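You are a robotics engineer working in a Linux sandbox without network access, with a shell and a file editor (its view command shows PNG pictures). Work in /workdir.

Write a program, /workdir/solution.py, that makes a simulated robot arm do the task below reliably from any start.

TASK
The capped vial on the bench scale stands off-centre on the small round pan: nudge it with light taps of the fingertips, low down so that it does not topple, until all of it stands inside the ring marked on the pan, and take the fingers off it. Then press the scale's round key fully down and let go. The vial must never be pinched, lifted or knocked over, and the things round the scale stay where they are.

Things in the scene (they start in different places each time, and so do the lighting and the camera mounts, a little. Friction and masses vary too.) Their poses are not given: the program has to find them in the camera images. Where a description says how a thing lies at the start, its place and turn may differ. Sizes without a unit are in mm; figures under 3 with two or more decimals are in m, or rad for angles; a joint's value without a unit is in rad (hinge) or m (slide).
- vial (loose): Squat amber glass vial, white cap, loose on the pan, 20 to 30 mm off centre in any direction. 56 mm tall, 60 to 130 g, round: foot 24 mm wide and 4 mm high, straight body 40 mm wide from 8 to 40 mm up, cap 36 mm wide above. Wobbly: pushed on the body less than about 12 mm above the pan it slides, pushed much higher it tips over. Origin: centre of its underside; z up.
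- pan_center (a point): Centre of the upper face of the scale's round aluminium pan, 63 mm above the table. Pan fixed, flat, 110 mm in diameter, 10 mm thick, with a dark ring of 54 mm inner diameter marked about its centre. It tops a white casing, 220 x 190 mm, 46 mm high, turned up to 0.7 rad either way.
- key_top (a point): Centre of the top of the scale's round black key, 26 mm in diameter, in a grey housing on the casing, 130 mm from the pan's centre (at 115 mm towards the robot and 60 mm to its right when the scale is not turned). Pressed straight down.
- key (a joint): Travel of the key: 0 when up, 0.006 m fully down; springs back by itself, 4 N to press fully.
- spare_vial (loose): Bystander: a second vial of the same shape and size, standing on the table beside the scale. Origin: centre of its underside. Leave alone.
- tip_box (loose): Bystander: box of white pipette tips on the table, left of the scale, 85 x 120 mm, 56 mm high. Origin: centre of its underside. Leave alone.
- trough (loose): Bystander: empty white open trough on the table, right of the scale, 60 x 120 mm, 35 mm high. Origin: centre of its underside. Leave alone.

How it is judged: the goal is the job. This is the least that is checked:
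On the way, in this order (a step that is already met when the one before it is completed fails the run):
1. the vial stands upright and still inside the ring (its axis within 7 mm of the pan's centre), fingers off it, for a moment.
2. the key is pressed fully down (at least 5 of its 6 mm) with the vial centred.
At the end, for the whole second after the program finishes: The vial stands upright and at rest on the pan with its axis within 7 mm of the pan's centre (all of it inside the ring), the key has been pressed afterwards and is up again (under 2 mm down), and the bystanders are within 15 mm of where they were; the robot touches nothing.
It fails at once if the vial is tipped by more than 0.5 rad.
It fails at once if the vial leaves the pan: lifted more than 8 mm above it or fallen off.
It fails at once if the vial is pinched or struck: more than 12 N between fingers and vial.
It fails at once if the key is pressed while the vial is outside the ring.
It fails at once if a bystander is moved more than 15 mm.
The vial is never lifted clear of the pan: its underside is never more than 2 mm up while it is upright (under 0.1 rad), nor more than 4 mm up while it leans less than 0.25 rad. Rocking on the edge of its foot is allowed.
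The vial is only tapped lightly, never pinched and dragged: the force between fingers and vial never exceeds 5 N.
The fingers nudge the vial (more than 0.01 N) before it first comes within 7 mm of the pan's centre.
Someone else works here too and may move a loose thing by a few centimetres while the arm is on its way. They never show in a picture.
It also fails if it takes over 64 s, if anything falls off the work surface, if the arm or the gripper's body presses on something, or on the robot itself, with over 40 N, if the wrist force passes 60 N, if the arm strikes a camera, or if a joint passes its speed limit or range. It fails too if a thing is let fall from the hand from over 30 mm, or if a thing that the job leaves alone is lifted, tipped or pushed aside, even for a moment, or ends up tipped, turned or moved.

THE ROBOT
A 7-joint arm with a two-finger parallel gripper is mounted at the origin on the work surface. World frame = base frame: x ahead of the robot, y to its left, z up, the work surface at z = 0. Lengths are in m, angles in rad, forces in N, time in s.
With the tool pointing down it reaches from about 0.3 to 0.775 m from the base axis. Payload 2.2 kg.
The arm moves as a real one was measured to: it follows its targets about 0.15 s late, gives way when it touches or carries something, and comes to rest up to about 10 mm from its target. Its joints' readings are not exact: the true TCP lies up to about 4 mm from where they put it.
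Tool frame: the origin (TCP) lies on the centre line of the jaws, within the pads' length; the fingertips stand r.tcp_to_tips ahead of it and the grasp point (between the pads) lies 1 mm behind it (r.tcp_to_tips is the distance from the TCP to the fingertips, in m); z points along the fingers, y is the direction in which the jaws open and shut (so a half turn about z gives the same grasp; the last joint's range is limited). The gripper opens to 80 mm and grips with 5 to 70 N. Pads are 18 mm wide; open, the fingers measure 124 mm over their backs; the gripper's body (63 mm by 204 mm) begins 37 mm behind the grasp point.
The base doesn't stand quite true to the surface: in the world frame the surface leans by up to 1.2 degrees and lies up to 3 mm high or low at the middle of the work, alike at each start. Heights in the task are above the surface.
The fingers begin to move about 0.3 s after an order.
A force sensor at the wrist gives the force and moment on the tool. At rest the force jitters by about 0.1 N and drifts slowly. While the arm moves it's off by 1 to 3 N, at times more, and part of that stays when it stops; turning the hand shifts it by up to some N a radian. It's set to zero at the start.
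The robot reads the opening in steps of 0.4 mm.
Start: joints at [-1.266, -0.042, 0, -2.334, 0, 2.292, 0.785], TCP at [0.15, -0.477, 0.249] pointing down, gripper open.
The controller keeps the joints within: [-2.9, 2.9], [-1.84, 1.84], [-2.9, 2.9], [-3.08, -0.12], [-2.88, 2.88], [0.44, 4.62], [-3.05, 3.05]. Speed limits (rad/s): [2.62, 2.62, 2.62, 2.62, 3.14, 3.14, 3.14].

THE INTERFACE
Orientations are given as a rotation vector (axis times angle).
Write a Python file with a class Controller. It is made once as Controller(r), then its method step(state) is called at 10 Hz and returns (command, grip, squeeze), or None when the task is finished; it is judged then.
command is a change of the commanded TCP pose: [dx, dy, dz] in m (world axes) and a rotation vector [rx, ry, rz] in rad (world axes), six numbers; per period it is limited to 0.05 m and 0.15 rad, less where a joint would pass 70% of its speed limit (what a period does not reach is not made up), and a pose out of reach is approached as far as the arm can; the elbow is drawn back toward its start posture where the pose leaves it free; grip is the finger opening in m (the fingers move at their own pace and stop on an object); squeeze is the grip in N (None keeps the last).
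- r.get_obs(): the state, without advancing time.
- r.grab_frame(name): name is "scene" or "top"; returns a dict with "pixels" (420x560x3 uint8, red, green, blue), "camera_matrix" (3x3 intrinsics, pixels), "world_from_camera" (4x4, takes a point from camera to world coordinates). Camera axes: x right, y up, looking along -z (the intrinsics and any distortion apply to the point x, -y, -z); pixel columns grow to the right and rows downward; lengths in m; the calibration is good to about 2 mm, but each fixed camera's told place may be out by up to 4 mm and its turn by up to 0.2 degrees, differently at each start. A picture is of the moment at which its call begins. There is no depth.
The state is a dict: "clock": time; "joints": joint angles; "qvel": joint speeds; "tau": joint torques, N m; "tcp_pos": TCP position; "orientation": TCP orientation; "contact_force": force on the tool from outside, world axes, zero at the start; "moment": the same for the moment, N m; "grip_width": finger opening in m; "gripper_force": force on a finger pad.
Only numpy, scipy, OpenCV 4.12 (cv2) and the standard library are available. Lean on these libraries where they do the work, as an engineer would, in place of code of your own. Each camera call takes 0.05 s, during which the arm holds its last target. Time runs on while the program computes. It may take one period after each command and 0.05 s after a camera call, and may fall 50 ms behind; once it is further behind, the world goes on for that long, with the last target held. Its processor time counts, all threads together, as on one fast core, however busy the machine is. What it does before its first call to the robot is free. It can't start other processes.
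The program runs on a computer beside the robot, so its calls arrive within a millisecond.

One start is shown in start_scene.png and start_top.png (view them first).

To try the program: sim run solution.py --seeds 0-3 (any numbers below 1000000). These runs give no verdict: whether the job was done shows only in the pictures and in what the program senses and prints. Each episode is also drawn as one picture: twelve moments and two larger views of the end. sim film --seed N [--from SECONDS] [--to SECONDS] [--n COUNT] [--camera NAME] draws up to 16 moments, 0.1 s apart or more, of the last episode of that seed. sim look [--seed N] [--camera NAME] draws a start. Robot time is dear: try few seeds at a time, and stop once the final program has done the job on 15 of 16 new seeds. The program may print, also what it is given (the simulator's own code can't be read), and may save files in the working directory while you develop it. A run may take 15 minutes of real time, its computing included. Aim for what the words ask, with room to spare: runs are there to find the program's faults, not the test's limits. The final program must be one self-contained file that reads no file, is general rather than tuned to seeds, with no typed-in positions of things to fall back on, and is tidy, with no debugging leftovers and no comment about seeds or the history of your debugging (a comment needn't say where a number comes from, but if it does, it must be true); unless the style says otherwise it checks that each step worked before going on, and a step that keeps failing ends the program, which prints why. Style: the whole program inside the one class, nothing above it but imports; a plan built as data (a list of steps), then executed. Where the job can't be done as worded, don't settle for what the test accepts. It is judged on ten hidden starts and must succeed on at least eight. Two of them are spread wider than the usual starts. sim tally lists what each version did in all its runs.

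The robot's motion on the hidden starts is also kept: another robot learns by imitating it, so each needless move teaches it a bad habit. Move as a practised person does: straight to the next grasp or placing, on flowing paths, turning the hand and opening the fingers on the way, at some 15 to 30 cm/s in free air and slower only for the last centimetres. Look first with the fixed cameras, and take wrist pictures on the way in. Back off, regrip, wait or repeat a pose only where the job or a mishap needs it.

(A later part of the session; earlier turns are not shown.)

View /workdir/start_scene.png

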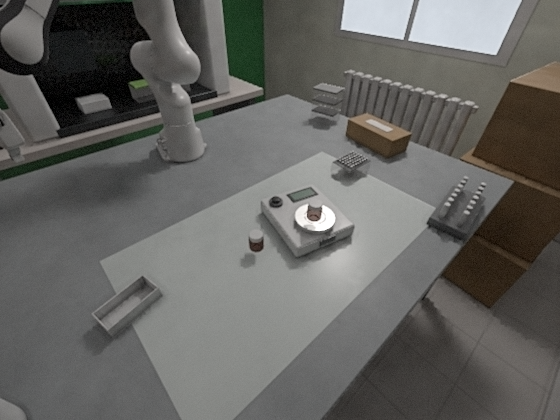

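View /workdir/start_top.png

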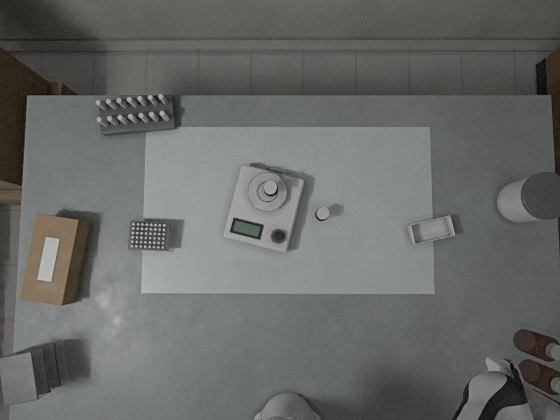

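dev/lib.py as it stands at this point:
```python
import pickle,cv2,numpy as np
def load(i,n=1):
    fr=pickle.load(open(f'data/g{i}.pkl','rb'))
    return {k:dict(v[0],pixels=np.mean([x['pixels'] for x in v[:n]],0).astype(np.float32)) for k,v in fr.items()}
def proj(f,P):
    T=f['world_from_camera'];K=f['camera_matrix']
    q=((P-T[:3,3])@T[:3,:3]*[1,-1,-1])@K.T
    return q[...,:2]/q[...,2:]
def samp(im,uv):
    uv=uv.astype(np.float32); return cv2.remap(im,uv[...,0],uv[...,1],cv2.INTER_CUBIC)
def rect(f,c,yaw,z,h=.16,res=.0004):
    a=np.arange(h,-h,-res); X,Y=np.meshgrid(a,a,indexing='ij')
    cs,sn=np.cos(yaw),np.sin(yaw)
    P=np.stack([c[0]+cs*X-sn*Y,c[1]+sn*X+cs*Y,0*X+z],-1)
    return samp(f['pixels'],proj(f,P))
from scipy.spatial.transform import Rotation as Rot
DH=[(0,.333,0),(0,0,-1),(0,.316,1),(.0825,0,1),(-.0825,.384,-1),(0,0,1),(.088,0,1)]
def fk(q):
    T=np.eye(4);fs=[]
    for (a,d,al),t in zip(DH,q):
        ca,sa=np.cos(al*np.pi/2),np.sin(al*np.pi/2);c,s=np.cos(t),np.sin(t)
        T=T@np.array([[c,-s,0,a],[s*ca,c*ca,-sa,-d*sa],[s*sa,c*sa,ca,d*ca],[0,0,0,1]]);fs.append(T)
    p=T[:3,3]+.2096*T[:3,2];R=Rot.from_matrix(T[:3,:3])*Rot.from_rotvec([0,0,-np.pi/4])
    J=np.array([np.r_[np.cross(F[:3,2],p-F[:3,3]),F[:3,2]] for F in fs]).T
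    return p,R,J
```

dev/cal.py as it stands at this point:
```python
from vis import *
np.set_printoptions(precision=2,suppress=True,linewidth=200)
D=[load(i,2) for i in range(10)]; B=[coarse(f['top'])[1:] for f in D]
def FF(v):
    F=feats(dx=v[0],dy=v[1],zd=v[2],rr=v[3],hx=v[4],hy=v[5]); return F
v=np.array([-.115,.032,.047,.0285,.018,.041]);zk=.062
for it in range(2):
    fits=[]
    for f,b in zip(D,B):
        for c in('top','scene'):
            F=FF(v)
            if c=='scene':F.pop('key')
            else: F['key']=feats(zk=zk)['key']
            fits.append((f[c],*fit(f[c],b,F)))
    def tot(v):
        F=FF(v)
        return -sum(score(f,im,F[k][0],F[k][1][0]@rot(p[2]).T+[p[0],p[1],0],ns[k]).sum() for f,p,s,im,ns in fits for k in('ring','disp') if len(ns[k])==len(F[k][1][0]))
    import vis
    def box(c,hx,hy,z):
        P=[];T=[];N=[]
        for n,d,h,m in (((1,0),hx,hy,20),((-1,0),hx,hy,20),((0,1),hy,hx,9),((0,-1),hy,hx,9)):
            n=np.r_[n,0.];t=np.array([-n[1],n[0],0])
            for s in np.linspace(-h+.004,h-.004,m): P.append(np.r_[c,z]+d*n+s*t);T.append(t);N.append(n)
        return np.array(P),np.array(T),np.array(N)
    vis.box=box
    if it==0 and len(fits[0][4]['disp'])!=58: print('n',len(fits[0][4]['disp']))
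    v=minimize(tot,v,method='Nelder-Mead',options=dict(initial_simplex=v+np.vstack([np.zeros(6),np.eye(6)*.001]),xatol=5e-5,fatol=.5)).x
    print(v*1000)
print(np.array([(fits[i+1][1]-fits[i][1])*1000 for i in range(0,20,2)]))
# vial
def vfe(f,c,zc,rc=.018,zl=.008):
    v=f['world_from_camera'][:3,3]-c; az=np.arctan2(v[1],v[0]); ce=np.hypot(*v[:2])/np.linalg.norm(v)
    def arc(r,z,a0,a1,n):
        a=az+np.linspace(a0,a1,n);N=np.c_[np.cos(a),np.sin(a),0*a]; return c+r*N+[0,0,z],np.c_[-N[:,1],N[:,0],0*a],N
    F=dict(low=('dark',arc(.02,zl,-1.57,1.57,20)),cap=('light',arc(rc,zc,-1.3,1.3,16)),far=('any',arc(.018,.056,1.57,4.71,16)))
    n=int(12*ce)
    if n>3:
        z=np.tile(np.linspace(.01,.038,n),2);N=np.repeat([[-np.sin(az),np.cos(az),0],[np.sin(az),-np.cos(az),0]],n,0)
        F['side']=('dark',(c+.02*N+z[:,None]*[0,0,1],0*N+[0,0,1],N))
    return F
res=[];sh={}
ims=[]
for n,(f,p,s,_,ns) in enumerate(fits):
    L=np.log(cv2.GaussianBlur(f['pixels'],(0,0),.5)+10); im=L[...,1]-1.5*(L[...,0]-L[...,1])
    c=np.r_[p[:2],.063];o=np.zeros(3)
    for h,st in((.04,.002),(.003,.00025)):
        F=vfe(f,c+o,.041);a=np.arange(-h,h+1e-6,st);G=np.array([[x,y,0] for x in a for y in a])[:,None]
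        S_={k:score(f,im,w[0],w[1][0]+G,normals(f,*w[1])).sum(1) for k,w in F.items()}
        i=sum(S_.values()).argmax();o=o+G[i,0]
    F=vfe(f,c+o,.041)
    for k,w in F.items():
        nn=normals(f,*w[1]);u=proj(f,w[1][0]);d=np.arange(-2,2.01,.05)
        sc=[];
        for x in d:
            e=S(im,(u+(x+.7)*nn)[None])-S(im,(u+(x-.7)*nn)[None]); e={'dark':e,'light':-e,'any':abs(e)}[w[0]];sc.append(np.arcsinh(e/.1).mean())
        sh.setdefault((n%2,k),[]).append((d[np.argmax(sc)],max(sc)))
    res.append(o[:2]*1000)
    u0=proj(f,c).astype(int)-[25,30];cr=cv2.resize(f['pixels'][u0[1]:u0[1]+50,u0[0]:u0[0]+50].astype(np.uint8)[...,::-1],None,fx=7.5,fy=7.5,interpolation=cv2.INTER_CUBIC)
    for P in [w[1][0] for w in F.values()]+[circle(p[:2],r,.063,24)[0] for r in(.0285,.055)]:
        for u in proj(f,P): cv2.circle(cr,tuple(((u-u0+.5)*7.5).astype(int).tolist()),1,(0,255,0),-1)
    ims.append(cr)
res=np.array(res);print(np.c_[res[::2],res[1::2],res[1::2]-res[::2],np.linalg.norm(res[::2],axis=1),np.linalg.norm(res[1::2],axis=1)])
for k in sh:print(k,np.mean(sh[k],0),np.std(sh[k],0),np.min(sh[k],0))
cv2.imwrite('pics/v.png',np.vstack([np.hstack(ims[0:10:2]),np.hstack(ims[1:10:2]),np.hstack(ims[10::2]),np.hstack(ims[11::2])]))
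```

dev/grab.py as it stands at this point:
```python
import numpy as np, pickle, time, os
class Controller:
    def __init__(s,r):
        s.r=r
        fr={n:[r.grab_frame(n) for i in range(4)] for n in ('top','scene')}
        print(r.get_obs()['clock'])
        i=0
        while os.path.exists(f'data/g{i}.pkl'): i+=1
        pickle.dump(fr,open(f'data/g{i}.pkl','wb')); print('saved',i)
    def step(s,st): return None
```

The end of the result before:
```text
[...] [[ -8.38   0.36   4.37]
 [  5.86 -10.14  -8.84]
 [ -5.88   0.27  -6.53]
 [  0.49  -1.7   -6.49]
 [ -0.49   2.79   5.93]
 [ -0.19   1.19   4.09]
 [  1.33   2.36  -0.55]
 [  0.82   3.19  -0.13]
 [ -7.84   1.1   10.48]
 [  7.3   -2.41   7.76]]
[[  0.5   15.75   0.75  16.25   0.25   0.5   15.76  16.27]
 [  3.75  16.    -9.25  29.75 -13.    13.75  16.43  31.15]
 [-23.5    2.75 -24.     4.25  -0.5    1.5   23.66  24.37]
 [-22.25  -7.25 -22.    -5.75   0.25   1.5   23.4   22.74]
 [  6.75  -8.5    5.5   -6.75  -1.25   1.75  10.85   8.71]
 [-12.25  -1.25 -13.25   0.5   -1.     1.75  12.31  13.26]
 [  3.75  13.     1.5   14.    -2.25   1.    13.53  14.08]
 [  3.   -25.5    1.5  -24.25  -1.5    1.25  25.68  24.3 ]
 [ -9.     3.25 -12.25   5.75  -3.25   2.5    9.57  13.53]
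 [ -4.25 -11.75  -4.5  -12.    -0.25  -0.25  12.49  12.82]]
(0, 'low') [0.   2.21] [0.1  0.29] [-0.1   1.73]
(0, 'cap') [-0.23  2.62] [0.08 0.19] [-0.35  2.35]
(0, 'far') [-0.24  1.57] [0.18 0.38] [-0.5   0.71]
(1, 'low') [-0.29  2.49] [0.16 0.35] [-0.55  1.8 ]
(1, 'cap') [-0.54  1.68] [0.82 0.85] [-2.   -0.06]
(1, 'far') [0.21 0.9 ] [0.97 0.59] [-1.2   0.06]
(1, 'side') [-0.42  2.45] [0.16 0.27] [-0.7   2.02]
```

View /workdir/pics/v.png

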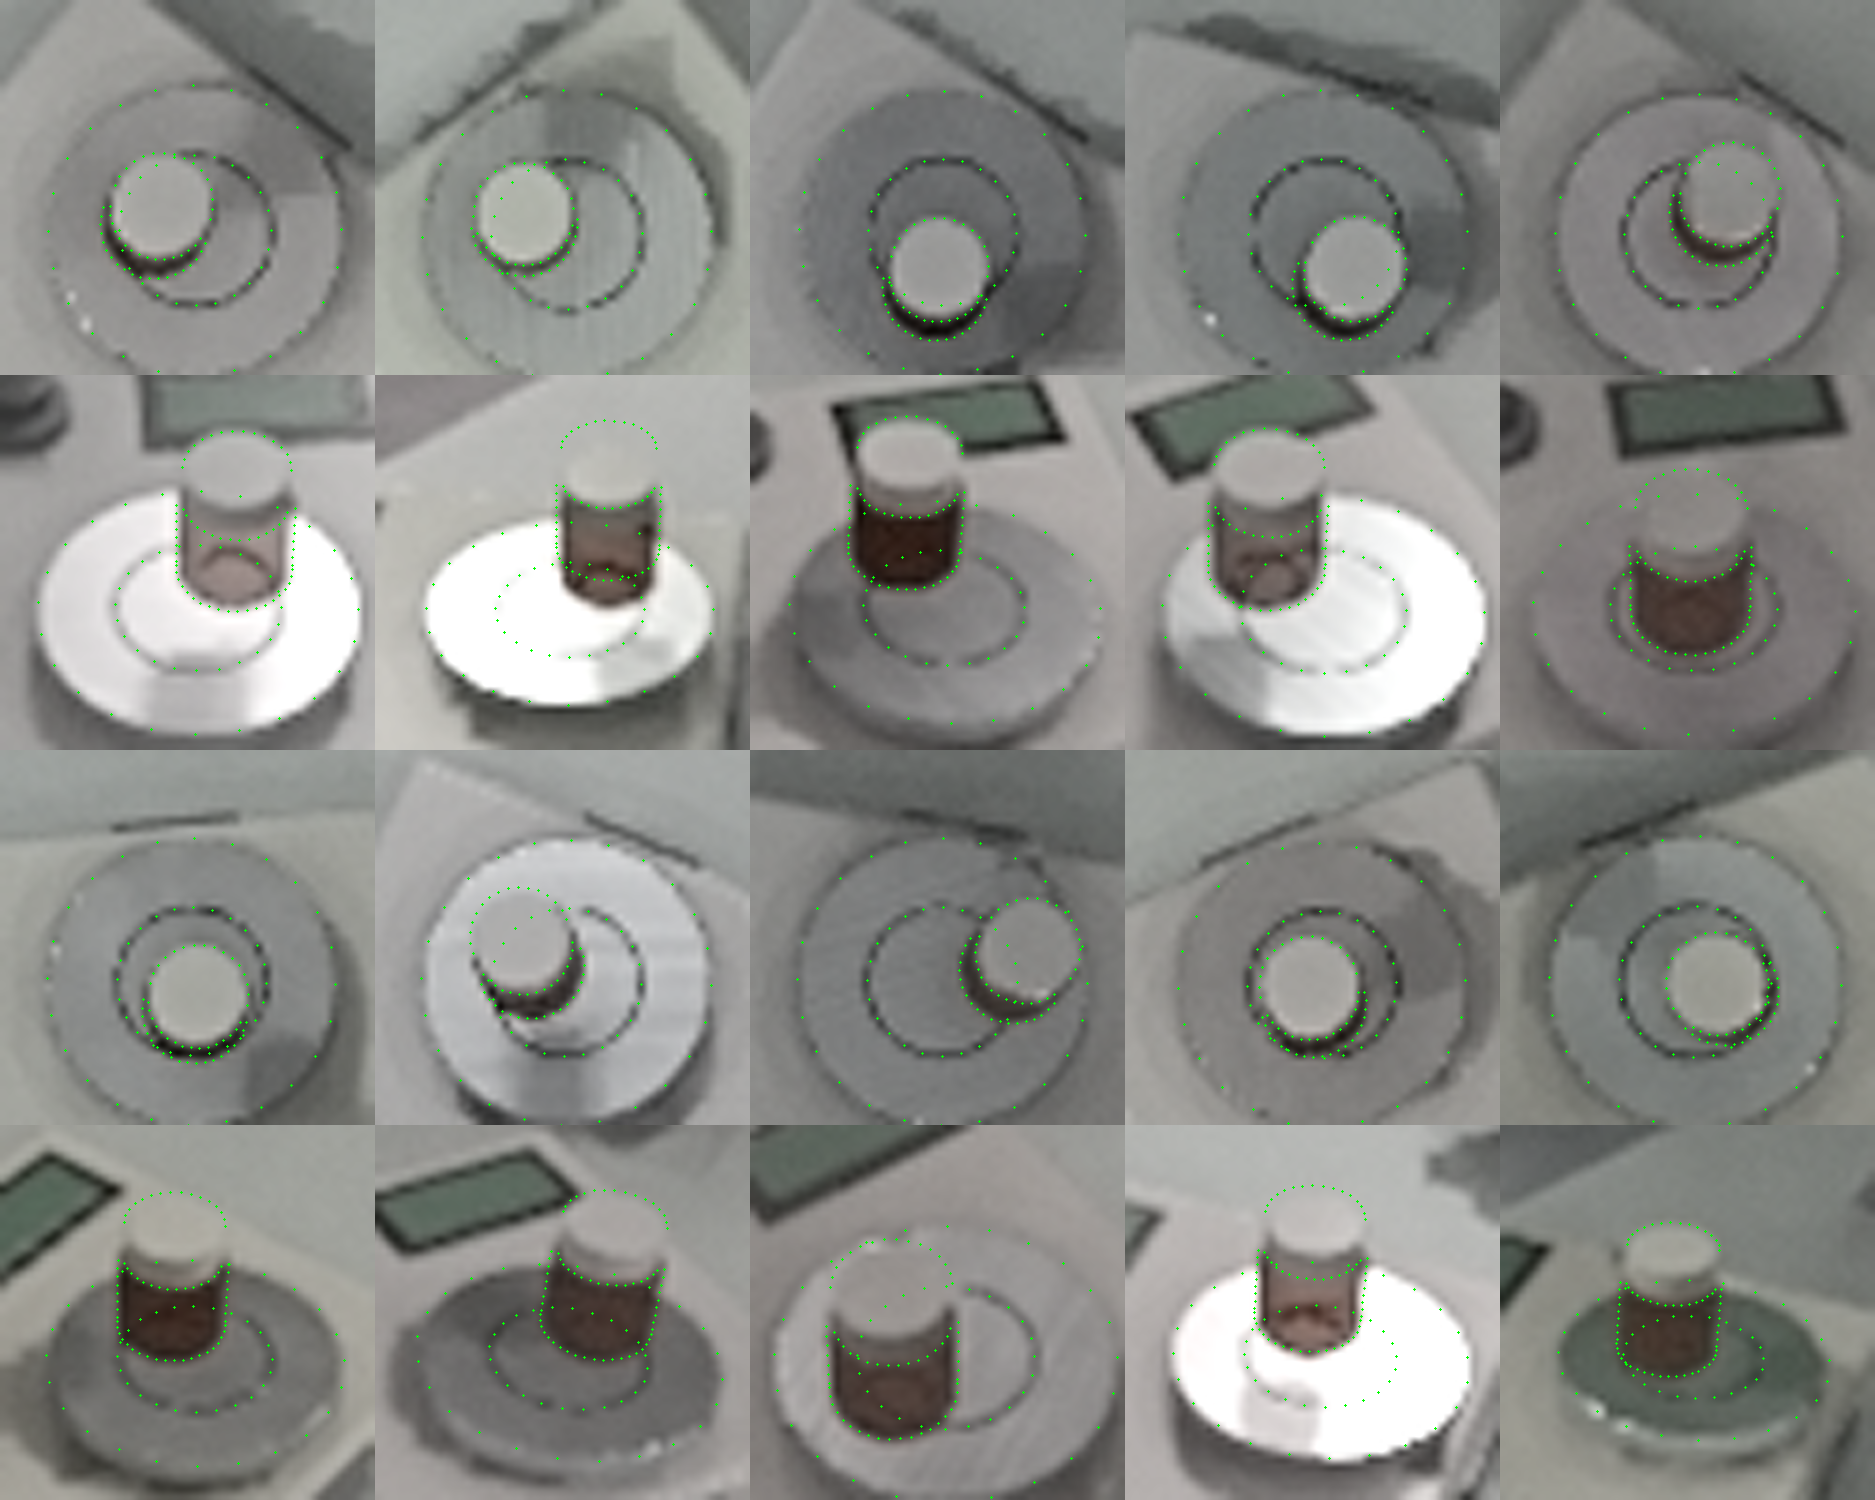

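```bash
cd /workdir; cat > solution.py <<'E'
import cv2
import numpy as np
from scipy.optimize import minimize
from scipy.spatial.transform import Rotation


class Controller:
    """Taps the vial into the ring on the scale's pan, then presses the scale's key.

    The vial is taller than the fingers are long, so the hand leans away from it and taps with
    the flat side of the shut fingertips. A pose is [x, y, z, lean x, lean y, yaw]: the centre
    of the fingertips' end face, a rotation vector about level axes, and the turn of the hand.
    """

    # The scale, in a frame at the pan's centre with heights above the table.
    PAN_Z, PAN_R, RING_R = 0.063, 0.055, 0.0283
    KEY, KEY_R = np.array([-0.115, -0.060, 0.062]), 0.013
    DISPLAY, DISPLAY_HALF = np.array([-0.115, 0.0324, 0.0467]), (0.018, 0.041)

    # The vial, and how near the pan's centre it has to be.
    BODY_R, BODY_Z, CAP_R, VIAL_H = 0.020, (0.008, 0.040), 0.018, 0.056
    AIM, CENTRED = 0.002, 0.0045

    # Tapping.
    PAD_HALF = 0.009
    LEANS = np.radians([19, 17, 15])
    TAP_HEIGHT, TAP_LENGTH, STANDOFF, RECOIL = 0.009, 0.010, 0.008, 0.003
    WRIST_REACH = 0.708

    # Pressing: the spring takes 4 N, so PRESS_FORCE means the key is on its stop.
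    PRESS_FORCE, KEY_HOVER = 9.0, 0.030

    # Speeds (m/s, rad/s) and timing (s).
    FAST, NEAR, SLOW, TURN = 0.27, 0.13, 0.035, 1.0
    PERIOD, LAG, BLEND, TIME_LIMIT = 0.1, 0.15, 0.4, 58.0

    # The arm: (a, d, alpha) of each joint, and a spring and dry-friction model of its servo.
    LINKS = [(0, 0.333, 0), (0, 0, -90), (0, 0.316, 90), (0.0825, 0, 90),
             (-0.0825, 0.384, -90), (0, 0, 90), (0.088, 0, 90)]
    TOOL_LENGTH = 0.2096
    JOINT_SPRING = np.diag([40.0, 30, 50, 25, 35, 25, 10])
    TOOL_SPRING = np.diag([400.0, 400, 400, 15, 15, 15])
    FRICTION = np.array([0.35, 0.85, 0.25, 0.55, 0.5, 0.6, 0.25])

    # The hand's outline as boxes: half sizes in x and y, and from/to distance behind the tips.
    HAND_BOXES = [(0.009, 0.015, 0.0, 0.018), (0.011, 0.026, 0.018, 0.046),
                  (0.020, 0.104, 0.046, 0.140), (0.070, 0.070, 0.115, 0.300)]

    def __init__(self, r):
        self.r = r
        self.state = r.get_obs()
        self.plan = [
            dict(name="find the scale", run=self.find_scale, retry="find the scale"),
            dict(name="find the vial", run=self.find_vial, retry="find the vial"),
            dict(name="reach behind the vial", run=self.reach_vial, retry="find the vial"),
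            dict(name="tap the vial", run=self.tap_vial, retry="find the vial"),
            dict(name="reach above the key", run=self.reach_key, retry="find the vial"),
            dict(name="press the key", run=self.press_key, retry="reach above the key"),
            dict(name="check the result", run=self.check_result, retry="find the vial"),
        ]
        self.tries = 4

        self.pan = self.key = None      # world positions
        self.pan_seen = {}              # the pan's centre as each camera places it
        self.offset = None              # of the vial from the pan's centre
        self.goal = self.heading = self.lean = None     # of the push under way
        self.shift = np.zeros(3)        # correction from the cameras' frame to the arm's

        start = self.measured_pose()
        self.knots = [(self.now - 1.0, start)]
        self.sent = (np.array(self.state["tcp_pos"]), Rotation.from_rotvec(self.state["orientation"]))
        self.trim, self.slip, self.last_aim = np.zeros(6), np.zeros(7), self.sent
        self.yielding = False
        self.script = self.execute()

    def step(self, state):
        self.state = state
        if not next(self.script, False):
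            return None
        return self.servo(), 0.0, 20.0

    # ------------------------------------------------------------------ the plan

    def execute(self):
        """Runs the plan. A step returns None if it worked, or else the reason why not."""
        names = [step["name"] for step in self.plan]
        failures = dict.fromkeys(names, 0)
        index = 0
        while index < len(self.plan):
            step = self.plan[index]
            problem = yield from step["run"]()
            if problem is None:
                index += 1
                continue
            failures[step["name"]] += 1
            print(f"{step['name']}: {problem}")
            if failures[step["name"]] >= self.tries or self.now > self.TIME_LIMIT - 8:
                print(f"Giving up: could not {step['name']} ({problem}).")
                yield from self.rise_clear()
                return
            index = names.index(step["retry"])
        print(f"Done: key pressed, vial {1000 * np.linalg.norm(self.offset):.1f} mm from the centre.")

    def find_scale(self):
        frames = {name: self.grab(name) for name in ("top", "scene")}
        rough, match = self.search_scale(frames["top"])
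        if match < 0.6:
            yield True
            return "no scale in the top picture"
        fits = {name: self.fit_scale(frame, rough) for name, frame in frames.items()}
        if np.linalg.norm(fits["top"][:2] - fits["scene"][:2]) > 0.02:
            yield True
            return "the cameras disagree on where the scale is"
        self.pan_seen = {name: np.r_[fit[:2], self.PAN_Z] for name, fit in fits.items()}
        self.pan = self.triangulate(frames)
        self.key = self.pan + self.about_z(fits["top"][2]) @ self.KEY - [0, 0, self.PAN_Z]
        self.offset = self.locate_vial(frames)

    def find_vial(self):
        if self.offset is None and not self.look():
            yield from self.move_aside()
            if not self.look():
                return "no vial to be seen on the pan"

    def reach_vial(self):
        """Swoops down behind the vial, watching on the way in case somebody moves it."""
        planned_for, last_look = None, self.now
        while True:
            if planned_for is None or np.linalg.norm(self.offset - planned_for) > 0.004:
                if not self.choose_push():
                    return "the vial is out of reach"
                planned_for = self.offset
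                self.follow(self.route_behind_vial())
            yield True
            if self.arrived(early=self.BLEND):
                return None
            distance = np.linalg.norm(self.measured_pose()[:3] - self.pan)
            if distance < 0.25 and self.now - last_look > 0.25:
                last_look = self.now
                self.look(["scene"])

    def tap_vial(self):
        """Taps the vial to the goal, reading from the pictures how far each tap took it."""
        along = self.heading
        believed = self.offset
        rest_force = self.force()
        for _ in range(7):
            left = (self.goal - believed) @ along
            if left < self.AIM:
                break
            stroke = left / np.ceil(left / self.TAP_LENGTH)
            before = believed
            self.extend([(self.push_pose(believed + stroke * along), self.SLOW)])
            while not self.arrived():
                yield True
                push = self.force() - rest_force
                if push[2] > 2.5 or -push @ along > 3.5:
                    self.shift[2] += 0.002
                    rest_force = self.force()
                    self.follow([(self.push_pose(believed + stroke * along), self.SLOW)])
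            reached = (self.measured_pose() - self.push_pose(before))[:3] @ along
            believed = before + max(reached, 0) * along
            if self.look():
                moved = (self.offset - before) @ along
                if moved > 0.002 or reached > 0.002:
                    self.shift += (reached - moved) * along
                believed = self.offset
                if abs(np.cross(along, self.goal - believed)[2]) > 0.006:
                    yield from self.rise_clear()
                    return "the vial has left the line of the taps"
            self.offset = believed
            self.extend([(self.push_pose(believed, back=self.RECOIL), self.SLOW)], dwell=0.2)
        if np.any(self.goal):
            yield from self.reach_vial()
            return (yield from self.tap_vial())

    def reach_key(self):
        """Goes to the key, and sees on the way that the vial stands centred and still."""
        self.follow(self.route_to_key())
        sights = []
        while not self.arrived(early=self.BLEND):
            yield True
            if self.arrived(early=self.BLEND + 0.5) and self.look():
                sights.append(self.offset)
        if len(sights) < 2:
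            yield from self.move_aside()
            sights = [self.offset for _ in range(2) if self.look()]
            if len(sights) < 2:
                self.offset = None
                return "the vial cannot be seen"
        if np.linalg.norm(sights[-1] - sights[-2]) > 0.003:
            return "the vial is not still"
        self.offset = np.mean(sights[-2:], axis=0)
        if np.linalg.norm(self.offset) > self.CENTRED:
            return f"the vial is {1000 * np.linalg.norm(self.offset):.1f} mm off centre"

    def press_key(self):
        """Presses until the key meets its stop, then lets go."""
        self.extend([(self.key_pose(self.KEY_HOVER), self.NEAR), (self.key_pose(0.008), self.NEAR / 2),
                     (self.key_pose(-0.028), self.SLOW)])
        rest_force, pressed = self.force(), False
        while not pressed and not self.arrived():
            yield True
            height = self.measured_pose()[2] - self.key[2]
            if height > 0.010:
                rest_force = self.force()
            self.yielding = height < 0.010
            pressed = (self.force() - rest_force)[2] > self.PRESS_FORCE
        depth = self.key[2] - self.measured_pose()[2]
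        self.follow([(self.key_pose(0.045), self.NEAR)])
        while not self.arrived():
            yield True
        self.yielding = False
        if not pressed:
            return "the key's stop was not felt"
        if not -0.003 < depth < 0.014:
            return "the fingers did not stop at the height of the pressed key"

    def check_result(self):
        if not self.look():
            yield from self.move_aside()
            if not self.look():
                self.offset = None
                return "the vial cannot be seen"
        if np.linalg.norm(self.offset) > self.CENTRED + 0.0015:
            return "the vial is no longer centred"

    def rise_clear(self):
        self.follow(self.route_up(self.clear_height()))
        while not self.arrived():
            yield True

    def move_aside(self):
        """Takes the hand out of the cameras' view of the pan."""
        route = self.route_up(self.clear_height())
        aside = self.reference(self.now + self.BLEND)
        aside[:5] = np.r_[self.pan + [-0.2, 0, 0.12], 0, 0]
        self.follow(route + [(aside, self.FAST)])
        while not self.arrived():
            yield True

    # ------------------------------------------------------------------ routes

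    def choose_push(self):
        """Picks the next straight push: to the centre, or by way of a point beside it if the
        leaning hand cannot reach that far behind the vial."""
        centre = np.zeros(3)
        span = np.arange(-0.032, 0.033, 0.004)
        detours = [p for p in (np.array([x, y, 0]) for x in span for y in span)
                   if 0.009 < np.linalg.norm(p) < 0.033 and np.linalg.norm(p - self.offset) > 0.006]
        detours.sort(key=lambda p: np.linalg.norm(p) + np.linalg.norm(p - self.offset))
        for goal in [centre] + detours:
            lean = self.best_lean(self.offset, goal)
            if lean and (goal is centre or self.best_lean(goal, centre, spare=0.004)):
                self.goal, self.lean = goal, lean
                self.heading = self.unit(goal - self.offset)
                return True
        return False

    def best_lean(self, start, goal, spare=0.0):
        """The largest lean at which the arm reaches behind a vial at start, or None."""
        along = self.unit(goal - start)
        tips = self.pan + start - (self.BODY_R + self.PAD_HALF + self.STANDOFF) * along
        for lean in self.LEANS:
            axis = np.sin(lean) * along - [0, 0, np.cos(lean)]
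            span = tips - (self.TOOL_LENGTH + self.r.tcp_to_tips) * axis - [0, 0, self.LINKS[0][1]]
            wrist = span - self.LINKS[6][0] * self.unit(span - (span @ axis) * axis)
            if np.linalg.norm(wrist) < self.WRIST_REACH - spare:
                return lean
        return None

    def push_pose(self, offset, back=0.0, up=0.0):
        """The pose at which the fingertips' leading edge touches a vial standing at offset."""
        along = self.heading
        gap = self.BODY_R + self.PAD_HALF * np.cos(self.lean) + back
        height = self.TAP_HEIGHT - self.PAD_HALF * np.sin(self.lean) + up
        tips = self.pan + self.shift + offset - gap * along + [0, 0, height]
        yaw = self.nearest_yaw([np.arctan2(along[1], along[0])])
        return np.r_[tips, self.lean * along[1], -self.lean * along[0], yaw]

    def key_pose(self, up):
        """Upright above the key, turned so that the hand's long body keeps away from the vial."""
        x, y = (self.pan - self.key)[:2]
        free = np.arctan2(y, x) + np.linspace(-0.9, 0.9, 37)
        return np.r_[self.key + [0, 0, up], 0, 0, self.nearest_yaw(free)]

    def nearest_yaw(self, yaws):
        """Of these yaws and their half turns, the nearest that the last joint allows."""
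        options = np.add.outer(yaws, np.pi * np.arange(-2, 3)).ravel()
        last_joint = np.pi / 4 + np.arctan2(self.pan[1], self.pan[0]) - options
        options = options[abs(last_joint) < 2.7]
        return options[np.argmin(abs(options - self.knots[-1][1][5]))]

    def clear_height(self):
        return self.pan[2] + self.VIAL_H + 0.030 if self.pan is not None else 0.0

    def route_up(self, height):
        """Up and away from the vial, if the fingertips are low."""
        here = self.setpoint(self.now)
        if here[2] > height - 0.015:
            return []
        away = np.zeros(6)
        away[:2] = self.unit(here[:2] - self.pan[:2] - (0 if self.offset is None else self.offset[:2]))
        return [(here + 0.008 * away + [0, 0, 0.005, 0, 0, 0], self.NEAR / 2),
                (here + 0.016 * away + [0, 0, height - here[2], 0, 0, 0], self.NEAR)]

    def route_behind_vial(self):
        low = self.push_pose(self.offset, back=self.STANDOFF)
        down = [(self.push_pose(self.offset, back=self.STANDOFF + 0.002, up=0.015), self.NEAR),
                (low, self.SLOW)]
        here = self.setpoint(self.now)
        if np.linalg.norm((here - low)[:2]) < 0.016 and np.linalg.norm((here - low)[3:]) < 0.3:
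            return down if here[2] > low[2] + 0.015 else down[1:]
        above = self.push_pose(self.offset, back=self.STANDOFF + 0.008, up=self.clear_height() - low[2])
        return self.route_up(self.clear_height()) + [(above, self.FAST)] + down

    def route_to_key(self):
        here, hover = self.setpoint(self.now), self.key_pose(self.KEY_HOVER)
        if np.linalg.norm((here - hover)[:2]) < 0.01:
            return [(hover, self.NEAR)]
        if (hover - here)[:3] @ self.heading < 0:
            return self.route_up(hover[2] + 0.010) + [(hover, self.FAST)]
        over = hover + 0.2 * (here - hover)
        over[2] = self.clear_height() - 0.010
        return self.route_up(self.clear_height()) + [(over, self.FAST), (hover, self.NEAR)]

    # ------------------------------------------------------------------ motion

    @property
    def now(self):
        return self.state["clock"]

    def force(self):
        return np.array(self.state["contact_force"])

    def follow(self, route):
        """Drops what is left of the current route and starts this one: (pose, speed) pairs."""
        here = self.setpoint(self.now)
        self.knots = [knot for knot in self.knots if knot[0] < self.now] + [(self.now, here)]
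        self.extend(route)

    def extend(self, route, dwell=0.0):
        time, pose = self.knots[-1]
        if time < self.now:
            time = self.now
            self.knots.append((time, pose))
        for target, speed in route:
            change = target - pose
            time += max(np.linalg.norm(change[:3]) / speed, np.linalg.norm(change[3:]) / self.TURN, 0.01)
            pose = target
            self.knots.append((time, pose))
        if dwell:
            self.knots.append((time + dwell, pose))

    def arrived(self, early=0.0):
        return self.now >= self.knots[-1][0] + self.BLEND + self.LAG - early

    def setpoint(self, time):
        times, poses = zip(*self.knots)
        return np.array([np.interp(time, times, column) for column in np.transpose(poses)])

    def reference(self, time):
        """The route with its corners rounded by a moving average."""
        weights = np.hanning(13)
        return self.setpoint(time - np.linspace(0, self.BLEND, 13)) @ weights / weights.sum()

    def to_tcp(self, pose):
        turn = Rotation.from_rotvec([pose[3], pose[4], 0]) * Rotation.from_euler("ZX", [pose[5], np.pi])
        return pose[:3] - turn.apply([0, 0, self.r.tcp_to_tips]), turn

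    def measured_pose(self):
        axes = Rotation.from_rotvec(self.state["orientation"]).as_matrix()
        tips = self.state["tcp_pos"] + self.r.tcp_to_tips * axes[:, 2]
        return np.r_[tips, axes[1, 2], -axes[0, 2], np.arctan2(axes[1, 0], axes[0, 0])]

    def servo(self):
        """The next command: the reference, a trim against the error, and a lead against friction."""
        actual = (self.state["tcp_pos"], Rotation.from_rotvec(self.state["orientation"]))
        due, ahead = self.reference(self.now - self.LAG), self.reference(self.now + self.PERIOD)
        limit = np.repeat([0.004, 0.03], 3)
        error = np.clip(self.difference(self.to_tcp(due), actual), -limit, limit)
        if self.yielding:
            error[2] = 0
        pace = np.linalg.norm((ahead - due) * [1, 1, 1, 0.2, 0.2, 0.2]) / (self.LAG + self.PERIOD)
        self.trim = np.clip(self.trim + 0.2 * error / (1 + (pace / 0.08) ** 2), -2 * limit, 2 * limit)
        aim = self.displaced(self.to_tcp(ahead), self.trim)

        frames = self.joint_frames()
        jacobian = np.array([np.r_[np.cross(f[:3, 2], actual[0] - f[:3, 3]), f[:3, 2]] for f in frames]).T
        travel = np.linalg.pinv(jacobian, rcond=0.01) @ self.difference(aim, self.last_aim)
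        self.slip, self.last_aim = np.clip(self.slip + travel / 0.003, -1, 1), aim
        spring = self.JOINT_SPRING + jacobian.T @ self.TOOL_SPRING @ jacobian
        lead = jacobian @ np.linalg.solve(spring, self.FRICTION * self.slip)

        command = self.difference(self.displaced(aim, lead), self.sent)
        command /= max(1, np.linalg.norm(command[:3]) / 0.049, np.linalg.norm(command[3:]) / 0.149)
        self.sent = self.displaced(self.sent, command)
        return command

    def joint_frames(self):
        frames, frame = [], np.eye(4)
        for (a, d, alpha), angle in zip(self.LINKS, self.state["joints"]):
            link = np.eye(4)
            link[:3, :3] = Rotation.from_euler("XZ", [np.radians(alpha), angle]).as_matrix()
            link[:3, 3] = [a, 0, 0] + d * link[:3, 2]
            frame = frame @ link
            frames.append(frame)
        return frames

    @staticmethod
    def difference(a, b):
        return np.r_[a[0] - b[0], (a[1] * b[1].inv()).as_rotvec()]

    @staticmethod
    def displaced(tcp, change):
        return tcp[0] + change[:3], Rotation.from_rotvec(change[3:]) * tcp[1]

    @staticmethod
    def unit(vector):
        return vector / max(np.linalg.norm(vector), 1e-9)

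    @staticmethod
    def about_z(angle):
        return Rotation.from_euler("z", angle).as_matrix()

    # ------------------------------------------------------------------ vision
    # A contour is (kind, points, tangents, outward normals); its kind says how it looks.

    def grab(self, name):
        frame = self.r.grab_frame(name)
        self.state = self.r.get_obs()
        return frame

    def look(self, cameras=("scene", "top")):
        """Updates the vial's offset from the cameras that have it in view; says if one had."""
        guess = np.zeros(3) if self.offset is None else self.offset
        frames = {}
        for name in cameras:
            if self.in_view(self.vial_contours(name, guess), name):
                frames[name] = self.grab(name)
        offset = self.locate_vial(frames) if frames else None
        if offset is not None:
            self.offset = offset
        return offset is not None

    def search_scale(self, frame):
        """Finds the display and key in a level view of the table: (x, y, yaw) and the match."""
        cell, half = 0.004, 25
        x, y = np.meshgrid(np.arange(0.15, 0.9, cell), np.arange(-0.5, 0.5, cell), indexing="ij")
        table = self.project(frame, np.stack([x, y, np.full_like(x, self.DISPLAY[2])], -1))
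        view = self.sample(np.log(frame["pixels"].mean(2, dtype=np.float32) + 10), table)
        patch = cell * np.stack(np.mgrid[-half:half + 1, -half:half + 1], -1)
        middle = np.array([self.KEY[0], 0])
        best = (np.zeros(3), -1.0)
        for yaw in np.arange(-0.9, 0.91, 0.1):
            turn = self.about_z(yaw)[:2, :2]
            local = patch @ turn + middle
            bezel = (abs(local - self.DISPLAY[:2]) - self.DISPLAY_HALF).max(-1)
            key = np.linalg.norm(local - self.KEY[:2], axis=-1)
            shade = np.select([bezel < -0.003, bezel < 0.003, key < self.KEY_R, key < 0.02],
                              [-0.5, -1.2, -1.0, -0.5]).astype(np.float32)
            mask = ((bezel < 0.015) | (key < 0.03)).astype(np.float32)
            match = cv2.matchTemplate(view, shade, cv2.TM_CCOEFF_NORMED, mask=mask)
            match[~(abs(match) <= 1)] = 0
            i, j = np.unravel_index(match.argmax(), match.shape)
            if match[i, j] > best[1]:
                place = np.array([x[i + half, 0], y[0, j + half]]) - turn @ middle
                best = (np.r_[place, yaw], match[i, j])
        return best

    def fit_scale(self, frame, rough):
        """Refines the scale's (x, y, yaw) on the ring, the pan's rim and the display's bezel."""
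        circle = np.linspace(0, 2 * np.pi, 72, endpoint=False)
        centre = np.array([0, 0, self.PAN_Z])
        contours = [self.arc("line", centre, self.RING_R, circle), self.arc("edge", centre, self.PAN_R, circle)]
        for quarter in range(4):
            normal, tangent, _ = self.about_z(quarter * np.pi / 2).T
            depth, length = np.roll(self.DISPLAY_HALF, quarter)
            steps = np.arange(-length + 0.004, length - 0.003, 0.004)[:, None]
            contours.append(("line", self.DISPLAY + depth * normal + steps * tangent, tangent, normal))
        picture = self.prepare(frame, (1 / 3, 1 / 3, 1 / 3))

        def score(pose, shifts):
            turn = self.about_z(pose[2]).T
            placed = [(kind, points @ turn + [pose[0], pose[1], 0], tangents @ turn, normals @ turn)
                      for kind, points, tangents, normals in contours]
            return self.contrast(frame, picture, placed, shifts).sum(1)

        shifts, trials = self.grid(0.014, 0.002), []
        for yaw in rough[2] + np.linspace(-0.06, 0.06, 5):
            pose = rough + [0, 0, yaw - rough[2]] + (self.about_z(rough[2]) - self.about_z(yaw))[:, 0] * self.KEY[0]
            scores = score(pose, shifts)
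            trials.append((scores.max(), pose + shifts[scores.argmax()]))
        pose = max(trials, key=lambda trial: trial[0])[1]
        simplex = pose + np.vstack([np.zeros(3), np.diag([0.001, 0.001, 0.01])])
        return minimize(lambda p: -score(p, np.zeros((1, 3)))[0], pose, method="Nelder-Mead",
                        options=dict(initial_simplex=simplex, xatol=5e-4, fatol=0.3)).x

    def triangulate(self, frames):
        """The pan's centre from both lines of sight and its known height, weighted by their doubt."""
        weight = np.diag([0, 0, 0.002 ** -2])
        total = weight @ [0, 0, self.PAN_Z]
        self.eyes = {name: frame["world_from_camera"][:3, 3] for name, frame in frames.items()}
        for name, point in self.pan_seen.items():
            sight = point - self.eyes[name]
            doubt = np.hypot(0.002, 0.0017 * np.linalg.norm(sight))
            across = (np.eye(3) - np.outer(self.unit(sight), self.unit(sight))) / doubt ** 2
            weight, total = weight + across, total + across @ point
        return np.r_[np.linalg.solve(weight, total)[:2], self.PAN_Z]

    def vial_contours(self, name, offset):
        """The vial's outline as this camera sees it, less what the robot hides."""
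        foot = self.pan_seen[name] + offset
        sight = self.unit(self.eyes[name] - foot)
        near = np.arctan2(sight[1], sight[0]) + np.linspace(-np.pi / 2, np.pi / 2, 20)
        up = np.array([0, 0, 1.0])
        contours = [self.arc("dark", foot + self.BODY_Z[0] * up, self.BODY_R, near)]
        if sight[2] > 0.9:
            contours += [self.arc("light", foot + self.BODY_Z[1] * up, self.CAP_R, near[2:-2]),
                         self.arc("edge", foot + self.VIAL_H * up, self.CAP_R, near[2:-2] + np.pi)]
        else:
            heights = np.linspace(*self.BODY_Z, 8)[:, None] * up
            sides = [self.about_z(angle)[:, 0] for angle in near[[0, -1]]]
            contours += [("dark", foot + self.BODY_R * side + heights, up, side) for side in sides]
        visible = []
        for kind, *parts in contours:
            keep = ~self.hidden(parts[0], self.eyes[name])
            visible.append((kind, *(part[keep] for part in np.broadcast_arrays(*parts))))
        return [contour for contour in visible if len(contour[1])]

    def hidden(self, points, eye):
        """Which points have the hand or the forearm, with a margin, between them and the eye."""
        steps = np.geomspace(0.004, 0.8, 60)[:, None, None]
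        rays = points + steps * self.unit(eye - points[0])
        local = Rotation.from_rotvec(self.state["orientation"]).inv().apply(
            (rays - self.measured_pose()[:3]).reshape(-1, 3)).reshape(rays.shape)
        x, y, behind = abs(local[..., 0]), abs(local[..., 1]), -local[..., 2]
        margin = 0.005
        blocked = np.zeros(x.shape, bool)
        for half_x, half_y, low, high in self.HAND_BOXES:
            blocked |= (x < half_x + margin) & (y < half_y + margin) & (behind > low - margin) & (behind < high)
        elbow, wrist = (frame[:3, 3] for frame in self.joint_frames()[3:5])
        forearm = wrist - elbow
        nearest = np.clip((rays - elbow) @ forearm / (forearm @ forearm), 0, 1)[..., None] * forearm + elbow
        return (blocked | (np.linalg.norm(rays - nearest, axis=-1) < 0.1)).any(0)

    @staticmethod
    def in_view(contours, name):
        """Whether these contours are enough to fix a position in both directions."""
        normals = np.vstack([np.zeros((1, 3))] + [c[3] for c in contours if c[0] != "edge"])[:, :2]
        return np.linalg.eigvalsh(normals.T @ normals)[0] > 5

    def locate_vial(self, frames):
        """The vial's offset from the pan's centre, measured within each picture, or None."""
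        pictures = {name: self.prepare(frame, (-1.0, 2.0, 0.0)) for name, frame in frames.items()}
        offset = np.zeros(3) if self.offset is None else self.offset
        for shifts in (self.grid(0.046, 0.002) - offset, self.grid(0.003, 0.0005)):
            outlines = {name: self.vial_contours(name, offset) for name in frames}
            outlines = {name: outline for name, outline in outlines.items() if self.in_view(outline, name)}
            if not outlines:
                return None
            scores = np.hstack([self.contrast(frames[name], pictures[name], outline, shifts)
                                for name, outline in outlines.items()]).mean(1)
            offset = offset + shifts[scores.argmax()]
        self.quality = scores.max()
        return offset if scores.max() > 0.9 else None

    def contrast(self, frame, picture, contours, shifts):
        """How well each contour point matches the picture, for each shift of the contours."""
        columns = []
        for kind, points, tangents, normals in contours:
            pixels = self.project(frame, points)
            across = (self.project(frame, points + 1e-3 * tangents) - pixels)[:, ::-1] * [1, -1]
            outward = ((self.project(frame, points + 1e-3 * normals) - pixels) * across).sum(1)
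            across *= (np.sign(outward) / np.linalg.norm(across, axis=1))[:, None]
            pixels = self.project(frame, points + shifts[:, None])
            if kind == "line":
                beside = self.sample(picture, pixels + 1.5 * across) + self.sample(picture, pixels - 1.5 * across)
                change = beside / 2 - self.sample(picture, pixels)
            else:
                change = self.sample(picture, pixels + 0.7 * across) - self.sample(picture, pixels - 0.7 * across)
                change = {"dark": change, "light": -change, "edge": abs(change)}[kind]
            columns.append(np.arcsinh(change / 0.08))
        return np.hstack(columns)

    @staticmethod
    def prepare(frame, colour_mix):
        """One smoothed channel, mixed from red, green and blue, relative to the mean brightness."""
        pixels = frame["pixels"].astype(np.float32)
        return cv2.GaussianBlur(pixels @ np.float32(colour_mix), (0, 0), 0.5) / pixels.mean()

    @staticmethod
    def arc(kind, centre, radius, angles):
        normals = np.c_[np.cos(angles), np.sin(angles), np.zeros(len(angles))]
        return kind, centre + radius * normals, np.cross([0, 0, 1], normals), normals

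    @staticmethod
    def grid(radius, cell):
        span = np.arange(-radius, radius + cell / 2, cell)
        points = np.stack(np.meshgrid(span, span, [0.0]), -1).reshape(-1, 3)
        return points[np.linalg.norm(points, axis=1) < radius + cell / 2]

    @staticmethod
    def project(frame, points):
        pose = frame["world_from_camera"]
        image = (points - pose[:3, 3]) @ (pose[:3, :3] * [1, -1, -1] @ frame["camera_matrix"].T)
        return image[..., :2] / image[..., 2:]

    @staticmethod
    def sample(picture, pixels):
        return cv2.remap(picture, pixels.astype(np.float32), None, cv2.INTER_CUBIC)
E
cat > dev/off.py <<'E'
import sys,time;sys.path.insert(0,'/workdir')
from lib import *
from solution import Controller
np.set_printoptions(precision=1,suppress=True,linewidth=200)
cv2.setNumThreads(1)
class R:
    tcp_to_tips=.008
    def __init__(s,fr): s.fr=fr
    def get_obs(s): return dict(clock=0.,joints=np.array([-1.266,-.042,0,-2.334,0,2.292,.785]),tcp_pos=np.array([.15,-.477,.249]),orientation=np.array([-2.5317,1.8576,.003]),contact_force=np.zeros(3))
    def grab_frame(s,n): return s.fr[n][0]
for i in range(10):
    r=R(pickle.load(open(f'data/g{i}.pkl','rb')));c=Controller(r);t=time.process_time();list(c.find_scale());t1=time.process_time()
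    o=[c.pan*1000,c.offset*1000]
    for n in('top','scene'):
        c.offset=None;ok=c.look([n]);o+=[c.offset[:2]*1000 if ok else None,round(c.quality,2)]
    t2=time.process_time();c.choose_push()
    print(i,*o,c.goal*1000,round(np.degrees(c.lean)),round(t1-t,2),round((t2-t1)/2,3),round(time.process_time()-t2,3))
E
OMP_NUM_THREADS=1 python3 dev/off.py
```

```text
0 [651.3 -71.8  63. ] [ 0.5 16.   0. ] [ 0.5 16. ] 2.38 [ 0. 17.] 3.14 [0. 0. 0.] 19 0.38 0.017 0.003
1 [543.1  12.7  63. ] [ 4. 16.  0.] [ 3.5 16. ] 2.22 [ 2.  18.5] 3.19 [0. 0. 0.] 19 0.36 0.019 0.004
2 [676.7   3.3  63. ] [-23.   3.   0.] [-23.   3.] 2.54 [-24.    4.5] 2.77 [0. 0. 0.] 19 0.37 0.019 0.004
3 [666.7 -57.4  63. ] [-22.  -7.   0.] [-22.  -7.] 2.57 [-22.5  -5.5] 3.06 [0. 0. 0.] 19 0.36 0.019 0.003
4 [652.5 -55.5  63. ] [ 6.5 -8.   0. ] [ 7.  -8.5] 1.96 [ 5.5 -6.5] 2.22 [0. 0. 0.] 19 0.35 0.019 0.003
5 [630.   -0.9  63. ] [-12.   -1.5   0. ] [-12.   -1.5] 2.35 [-12.5   0. ] 2.44 [0. 0. 0.] 19 0.38 0.019 0.003
6 [704.6 110.1  63. ] [ 3.  12.5  0. ] [ 3.5 13. ] 2.29 [ 2.  13.5] 2.21 [0. 0. 0.] 19 0.41 0.018 0.003
7 [ 687.6 -117.6   63. ] [  3.  -25.5   0. ] [  3.  -25.5] 2.21 [  2.  -24.5] 2.82 [0. 0. 0.] 19 0.36 0.019 0.003
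8 [636.4  59.9  63. ] [-9.5  3.   0. ] [-9.  3.] 2.35 [-11.    4.5] 3.26 [0. 0. 0.] 19 0.35 0.019 0.004
9 [564.  124.6  63. ] [ -4.5 -12.    0. ] [ -4.5 -12. ] 2.21 [ -3.5 -13. ] 1.92 [0. 0. 0.] 19 0.38 0.019 0.004
```

```bash
cd /workdir; python3 - <<'E'
s=open('solution.py').read()
s=s.replace('''self.arc("dark", foot + self.BODY_Z[0] * up, self.BODY_R, near)''','''self.arc("dark", foot + self.BODY_Z[0] * up, self.AMBER_R, near)''')
s=s.replace('foot + self.BODY_R * side + heights','foot + self.AMBER_R * side + heights')
s=s.replace("    AIM, CENTRED","    AMBER_R = 0.019     # the glass looks a little slimmer than it is\n    AIM, CENTRED")
open('solution.py','w').write(s)
E
OMP_NUM_THREADS=1 python3 dev/off.py
cat > dev/wrap.txt <<'E'

import pickle
Base=Controller
class Controller(Base):
    def __init__(s,r):
        super().__init__(r); s.log=[]; s.fr=[]; s.looks=[]; s.cur=''
        for st in s.plan:
            st['run']=(lambda f,n:(lambda:(setattr(s,'cur',n),f())[1]))(st['run'],st['name'])
        EXTRA
    def grab(s,name):
        f=super().grab(name); s.fr.append((name,f,dict(s.state))); return f
    def locate_vial(s,frames):
        s.quality=0
        o=super().locate_vial(frames)
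        print('%.1f'%s.now,s.cur,list(frames),None if o is None else np.round(o[:2]*1000,1),round(float(s.quality),2),'shift',np.round(s.shift*1000,1))
        return o
    def step(s,st):
        m=None
        s.state=st; pre=dict(st,pose=s.measured_pose(),due=s.reference(s.now-s.LAG),sent=(s.sent[0].copy(),s.sent[1].as_rotvec()),trim=s.trim.copy(),slip=s.slip.copy())
        c=super().step(st)
        s.log.append(dict(pre,cur=s.cur,heading=s.heading,lean=s.lean,offset=s.offset))
        if c is None:
            tag='%d_%d'%(s.pan[0]*1000,s.pan[1]*1000); print('tag',tag,'T %.1f'%s.now,'lean',np.degrees(s.lean))
            pickle.dump(dict(log=s.log,fr=s.fr,pan=s.pan,key=s.key,seen=s.pan_seen,eyes=s.eyes),open(f'data/r{tag}.pkl','wb'))
        return c
    def probe(s):
        # touch the pan beside the centred vial
        s.goal=np.zeros(3); s.shift[:]=0
        s.follow(s.route_up(s.clear_height())+[(s.push_pose(s.offset,back=.012,up=.08),s.FAST),(s.push_pose(s.offset,back=.008,up=.008),s.NEAR)])
        while not s.arrived(): yield True
        f0=s.force(); s.yielding=True
        s.extend([(s.push_pose(s.offset,back=.008,up=-.016),.012)])
        while not s.arrived() and (s.force()-f0)[2]<4: yield True
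        m=s.measured_pose(); l=np.hypot(m[3],m[4])
        print('PAN z by touch %.1f'%((m[2]-.009*l)*1000),'at',np.round(m[:2],3),'F',np.round(s.force()-f0,1))
        yield from s.rise_clear()
E
cat > dev/mk.sh <<'E'
cd /workdir
if [ "$1" = probe ]; then X="s.plan.append(dict(name='probe',run=lambda:(setattr(s,'cur','probe'),s.probe())[1],retry='probe'))"; else X=pass; fi
cat solution.py > dev/run.py; sed "s/EXTRA/$X/" dev/wrap.txt >> dev/run.py
E
sh dev/mk.sh probe; sim run dev/run.py --seeds 0-1
```

```text
0 [651.3 -71.8  63. ] [ 0. 16.  0.] [ 0. 16.] 2.34 [ 0.5 16. ] 3.25 [0. 0. 0.] 19 0.28 0.013 0.003
1 [543.1  12.7  63. ] [ 3.5 15.5  0. ] [ 3.  15.5] 2.01 [ 3.5 17.5] 3.35 [0. 0. 0.] 19 0.27 0.014 0.003
2 [676.7   3.3  63. ] [-23.   3.   0.] [-23.5   3. ] 2.45 [-23.    3.5] 2.81 [0. 0. 0.] 19 0.27 0.015 0.003
3 [666.7 -57.4  63. ] [-22.5  -6.5   0. ] [-23.  -7.] 2.49 [-21.5  -6.5] 3.14 [0. 0. 0.] 19 0.27 0.015 0.003
4 [652.5 -55.5  63. ] [ 6.5 -8.   0. ] [ 6. -8.] 1.94 [ 6.5 -7.5] 2.19 [0. 0. 0.] 19 0.27 0.014 0.003
5 [630.   -0.9  63. ] [-12.5  -1.    0. ] [-13.  -1.] 2.15 [-12.   -0.5] 2.43 [0. 0. 0.] 19 0.28 0.015 0.003
6 [704.6 110.1  63. ] [ 2.5 12.5  0. ] [ 2.5 12.5] 2.25 [ 3. 12.] 2.21 [0. 0. 0.] 19 0.3 0.014 0.003
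7 [ 687.6 -117.6   63. ] [  2.5 -25.5   0. ] [  2.5 -25.5] 2.17 [  3.  -25.5] 2.87 [0. 0. 0.] 19 0.27 0.014 0.003
8 [636.4  59.9  63. ] [-10.   3.   0.] [-9.5  3. ] 2.23 [-10.5   4. ] 3.38 [0. 0. 0.] 19 0.26 0.014 0.003
9 [564.  124.6  63. ] [ -5. -12.   0.] [ -5. -12.] 2.03 [ -2.5 -14. ] 1.95 [0. 0. 0.] 19 0.28 0.014 0.003
seed 0: ran (17.78 s, 0.13 s of it while the program computed)
  peaks (forces smoothed over 0.04 s; joint_speed as a share of its limit): {'wrist_N': 16.17, 'joint_speed': 0.44}
  printed:
    0.1 find the scale ['top', 'scene'] [ 0. 16.] 2.71 shift [0. 0. 0.]
    2.2 reach behind the vial ['scene'] [ 0.5 16. ] 3.25 shift [0. 0. 0.]
    2.5 reach behind the vial ['scene'] [ 0.5 16. ] 3.25 shift [0. 0. 0.]
    2.9 reach behind the vial ['scene'] [ 0.5 16. ] 3.25 shift [0. 0. 0.]
    3.2 reach behind the vial ['scene'] [ 0.5 16. ] 3.18 shift [0. 0. 0.]
    3.6 reach behind the vial ['scene'] [ 1. 16.] 2.98 shift [0. 0. 0.]
    4.9 tap the vial ['scene'] [ 3.  10.5] 2.37 shift [0. 0. 0.]
    6.2 tap the vial ['scene'] [2.5 4. ] 2.33 shift [-0.  -1.5  0. ]
    7.3 tap the vial ['scene'] [3.  0.5] 2.46 shift [-0.  -0.8  0. ]
    8.7 reach above the key ['scene'] [1.5 1.5] 3.25 shift [-0. -2.  0.]
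    8.8 reach above the key ['scene'] [1.5 1.5] 3.25 shift [-0. -2.  0.]
    9.0 reach above the key ['scene'] [1.5 1.5] 3.25 shift [-0. -2.  0.]
    9.1 reach above the key ['scene'] [1.5 1.5] 3.21 shift [-0. -2.  0.]
    11.4 check the result ['scene'] [1.5 1.5] 3.18 shift [-0. -2.  0.]
    PAN z by touch 64.9 at [ 0.652 -0.034] F [-3.1  0.5  4.1]
    Done: key pressed, vial 2.1 mm from the centre.
    tag 651_-71 T 16.5 lean 19.0
seed 1: ran (45.58 s, 0.18 s of it while the program computed)
  peaks (forces smoothed over 0.04 s; joint_speed as a share of its limit): {'wrist_N': 32.04, 'joint_speed': 0.61}
  printed:
    0.1 find the scale ['top', 'scene'] [ 3.5 15.5] 2.5 shift [0. 0. 0.]
    2.1 reach behind the vial ['scene'] [ 3. 18.] 3.36 shift [0. 0. 0.]
    2.5 reach behind the vial ['scene'] [ 3. 18.] 3.36 shift [0. 0. 0.]
    2.8 reach behind the vial ['scene'] [ 3. 18.] 3.34 shift [0. 0. 0.]
    3.2 reach behind the vial ['scene'] [ 3.5 17.5] 3.31 shift [0. 0. 0.]
    3.5 reach behind the vial ['scene'] [8.5 6.5] 3.16 shift [0. 0. 0.]
    3.9 reach behind the vial ['scene'] [ 20.5 -14. ] 2.96 shift [0. 0. 0.]
    4.1 reach behind the vial ['scene'] [ 20.5 -13.5] 2.92 shift [0. 0. 0.]
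    4.5 reach behind the vial ['scene'] [ 20.5 -13.5] 2.97 shift [0. 0. 0.]
    4.8 reach behind the vial ['scene'] [ 21.  -13.5] 3.05 shift [0. 0. 0.]
    5.2 reach behind the vial ['scene'] [ 20.5 -13.5] 3.07 shift [0. 0. 0.]
    5.5 reach behind the vial ['scene'] [ 20.5 -13.5] 3.07 shift [0. 0. 0.]
    5.9 reach behind the vial ['scene'] [ 21.5 -14. ] 3.05 shift [0. 0. 0.]
    6.2 reach behind the vial ['scene'] [ 19.5 -14. ] 3.27 shift [0. 0. 0.]
    11.7 reach above the key ['scene'] [1.  7.5] 2.46 shift [0. 0. 0.]
    11.9 reach above the key ['scene', 'top'] [1. 7.] 1.46 shift [0. 0. 0.]
    12.1 reach above the key ['scene', 'top'] [2.5 7. ] 1.73 shift [0. 0. 0.]
    12.3 reach above the key ['scene', 'top'] [2.5 7. ] 1.76 shift [0. 0. 0.]
    reach above the key: the vial is 7.4 mm off centre
    12.6 reach behind the vial ['scene'] [1.  7.5] 2.54 shift [0. 0. 0.]
    13.0 reach behind the vial ['scene'] [1.  7.5] 2.54 shift [0. 0. 0.]
    13.3 reach behind the vial ['scene'] [1.  7.5] 2.54 shift [0. 0. 0.]
    13.7 reach behind the vial ['scene'] [1.  7.5] 2.56 shift [0. 0. 0.]
    14.0 reach behind the vial ['scene'] [1.  7.5] 2.56 shift [0. 0. 0.]
    14.4 reach behind the vial ['scene'] [1.  7.5] 2.51 shift [0. 0. 0.]
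    14.7 reach behind the vial ['scene'] [1.  7.5] 2.5 shift [0. 0. 0.]
    15.1 reach behind the vial ['scene'] [1.  7.5] 2.47 shift [0. 0. 0.]
    15.4 reach behind the vial ['scene'] [1. 8.] 2.51 shift [0. 0. 0.]
    15.8 reach behind the vial ['scene'] [1.  7.5] 2.53 shift [0. 0. 0.]
    16.1 reach behind the vial ['scene'] [1.5 7. ] 2.52 shift [0. 0. 0.]
    17.5 tap the vial ['scene'] [ -0.5 -11. ] 2.67 shift [0. 0. 2.]
    18.9 reach above the key ['scene'] [  0.  -11.5] 3.47 shift [-1.4 -4.   2. ]
    19.1 reach above the key ['scene'] [  0.  -11.5] 3.46 shift [-1.4 -4.   2. ]
    19.3 reach above the key ['scene', 'top'] [  0.5 -11.5] 2.19 shift [-1.4 -4.   2. ]
    19.5 reach above the key ['scene', 'top'] [  0. -11.] 2.17 shift [-1.4 -4.   2. ]
    reach above the key: the vial is 11.3 mm off centre
    19.8 reach behind the vial ['scene'] [  0.  -11.5] 3.44 shift [-1.4 -4.   2. ]
    20.2 reach behind the vial ['scene'] [  0. -11.] 3.45 shift [-1.4 -4.   2. ]
    20.5 reach behind the vial ['scene'] [  0.  -11.5] 3.46 shift [-1.4 -4.   2. ]
    20.9 reach behind the vial ['scene'] [  0. -12.] 3.47 shift [-1.4 -4.   2. ]
    31.2 reach above the key ['top'] [ 35. -23.] 1.15 shift [-1.4 -4.   2. ]
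    31.4 reach above the key ['scene', 'top'] [  0.  -11.5] 1.7 shift [-1.4 -4.   2. ]
    reach above the key: the vial is not still
    31.8 reach behind the vial ['scene'] [  0.  -11.5] 3.44 shift [-1.4 -4.   2. ]
    32.1 reach behind the vial ['scene'] [  0.  -11.5] 3.45 shift [-1.4 -4.   2. ]
    32.5 reach behind the vial ['scene'] [  0.  -11.5] 3.45 shift [-1.4 -4.   2. ]
    32.8 reach behind the vial ['scene'] [  0.  -11.5] 3.5 shift [-1.4 -4.   2. ]
    43.0 reach above the key ['top'] [ 33.5 -24.5] 1.16 shift [-1.4 -4.   2. ]
    43.2 reach above the key ['scene', 'top'] [  0.5 -11.5] 1.77 shift [-1.4 -4.   2. ]
    reach above the key: the vial is not still
    Giving up: could not reach above the key (the vial is not still).
    tag 543_12 T 44.3 lean 19.0
seed 0 drawn, picture: /workdir/pics/film_13_0.png
seed 1 drawn, picture: /workdir/pics/film_13_1.png
2 run
```

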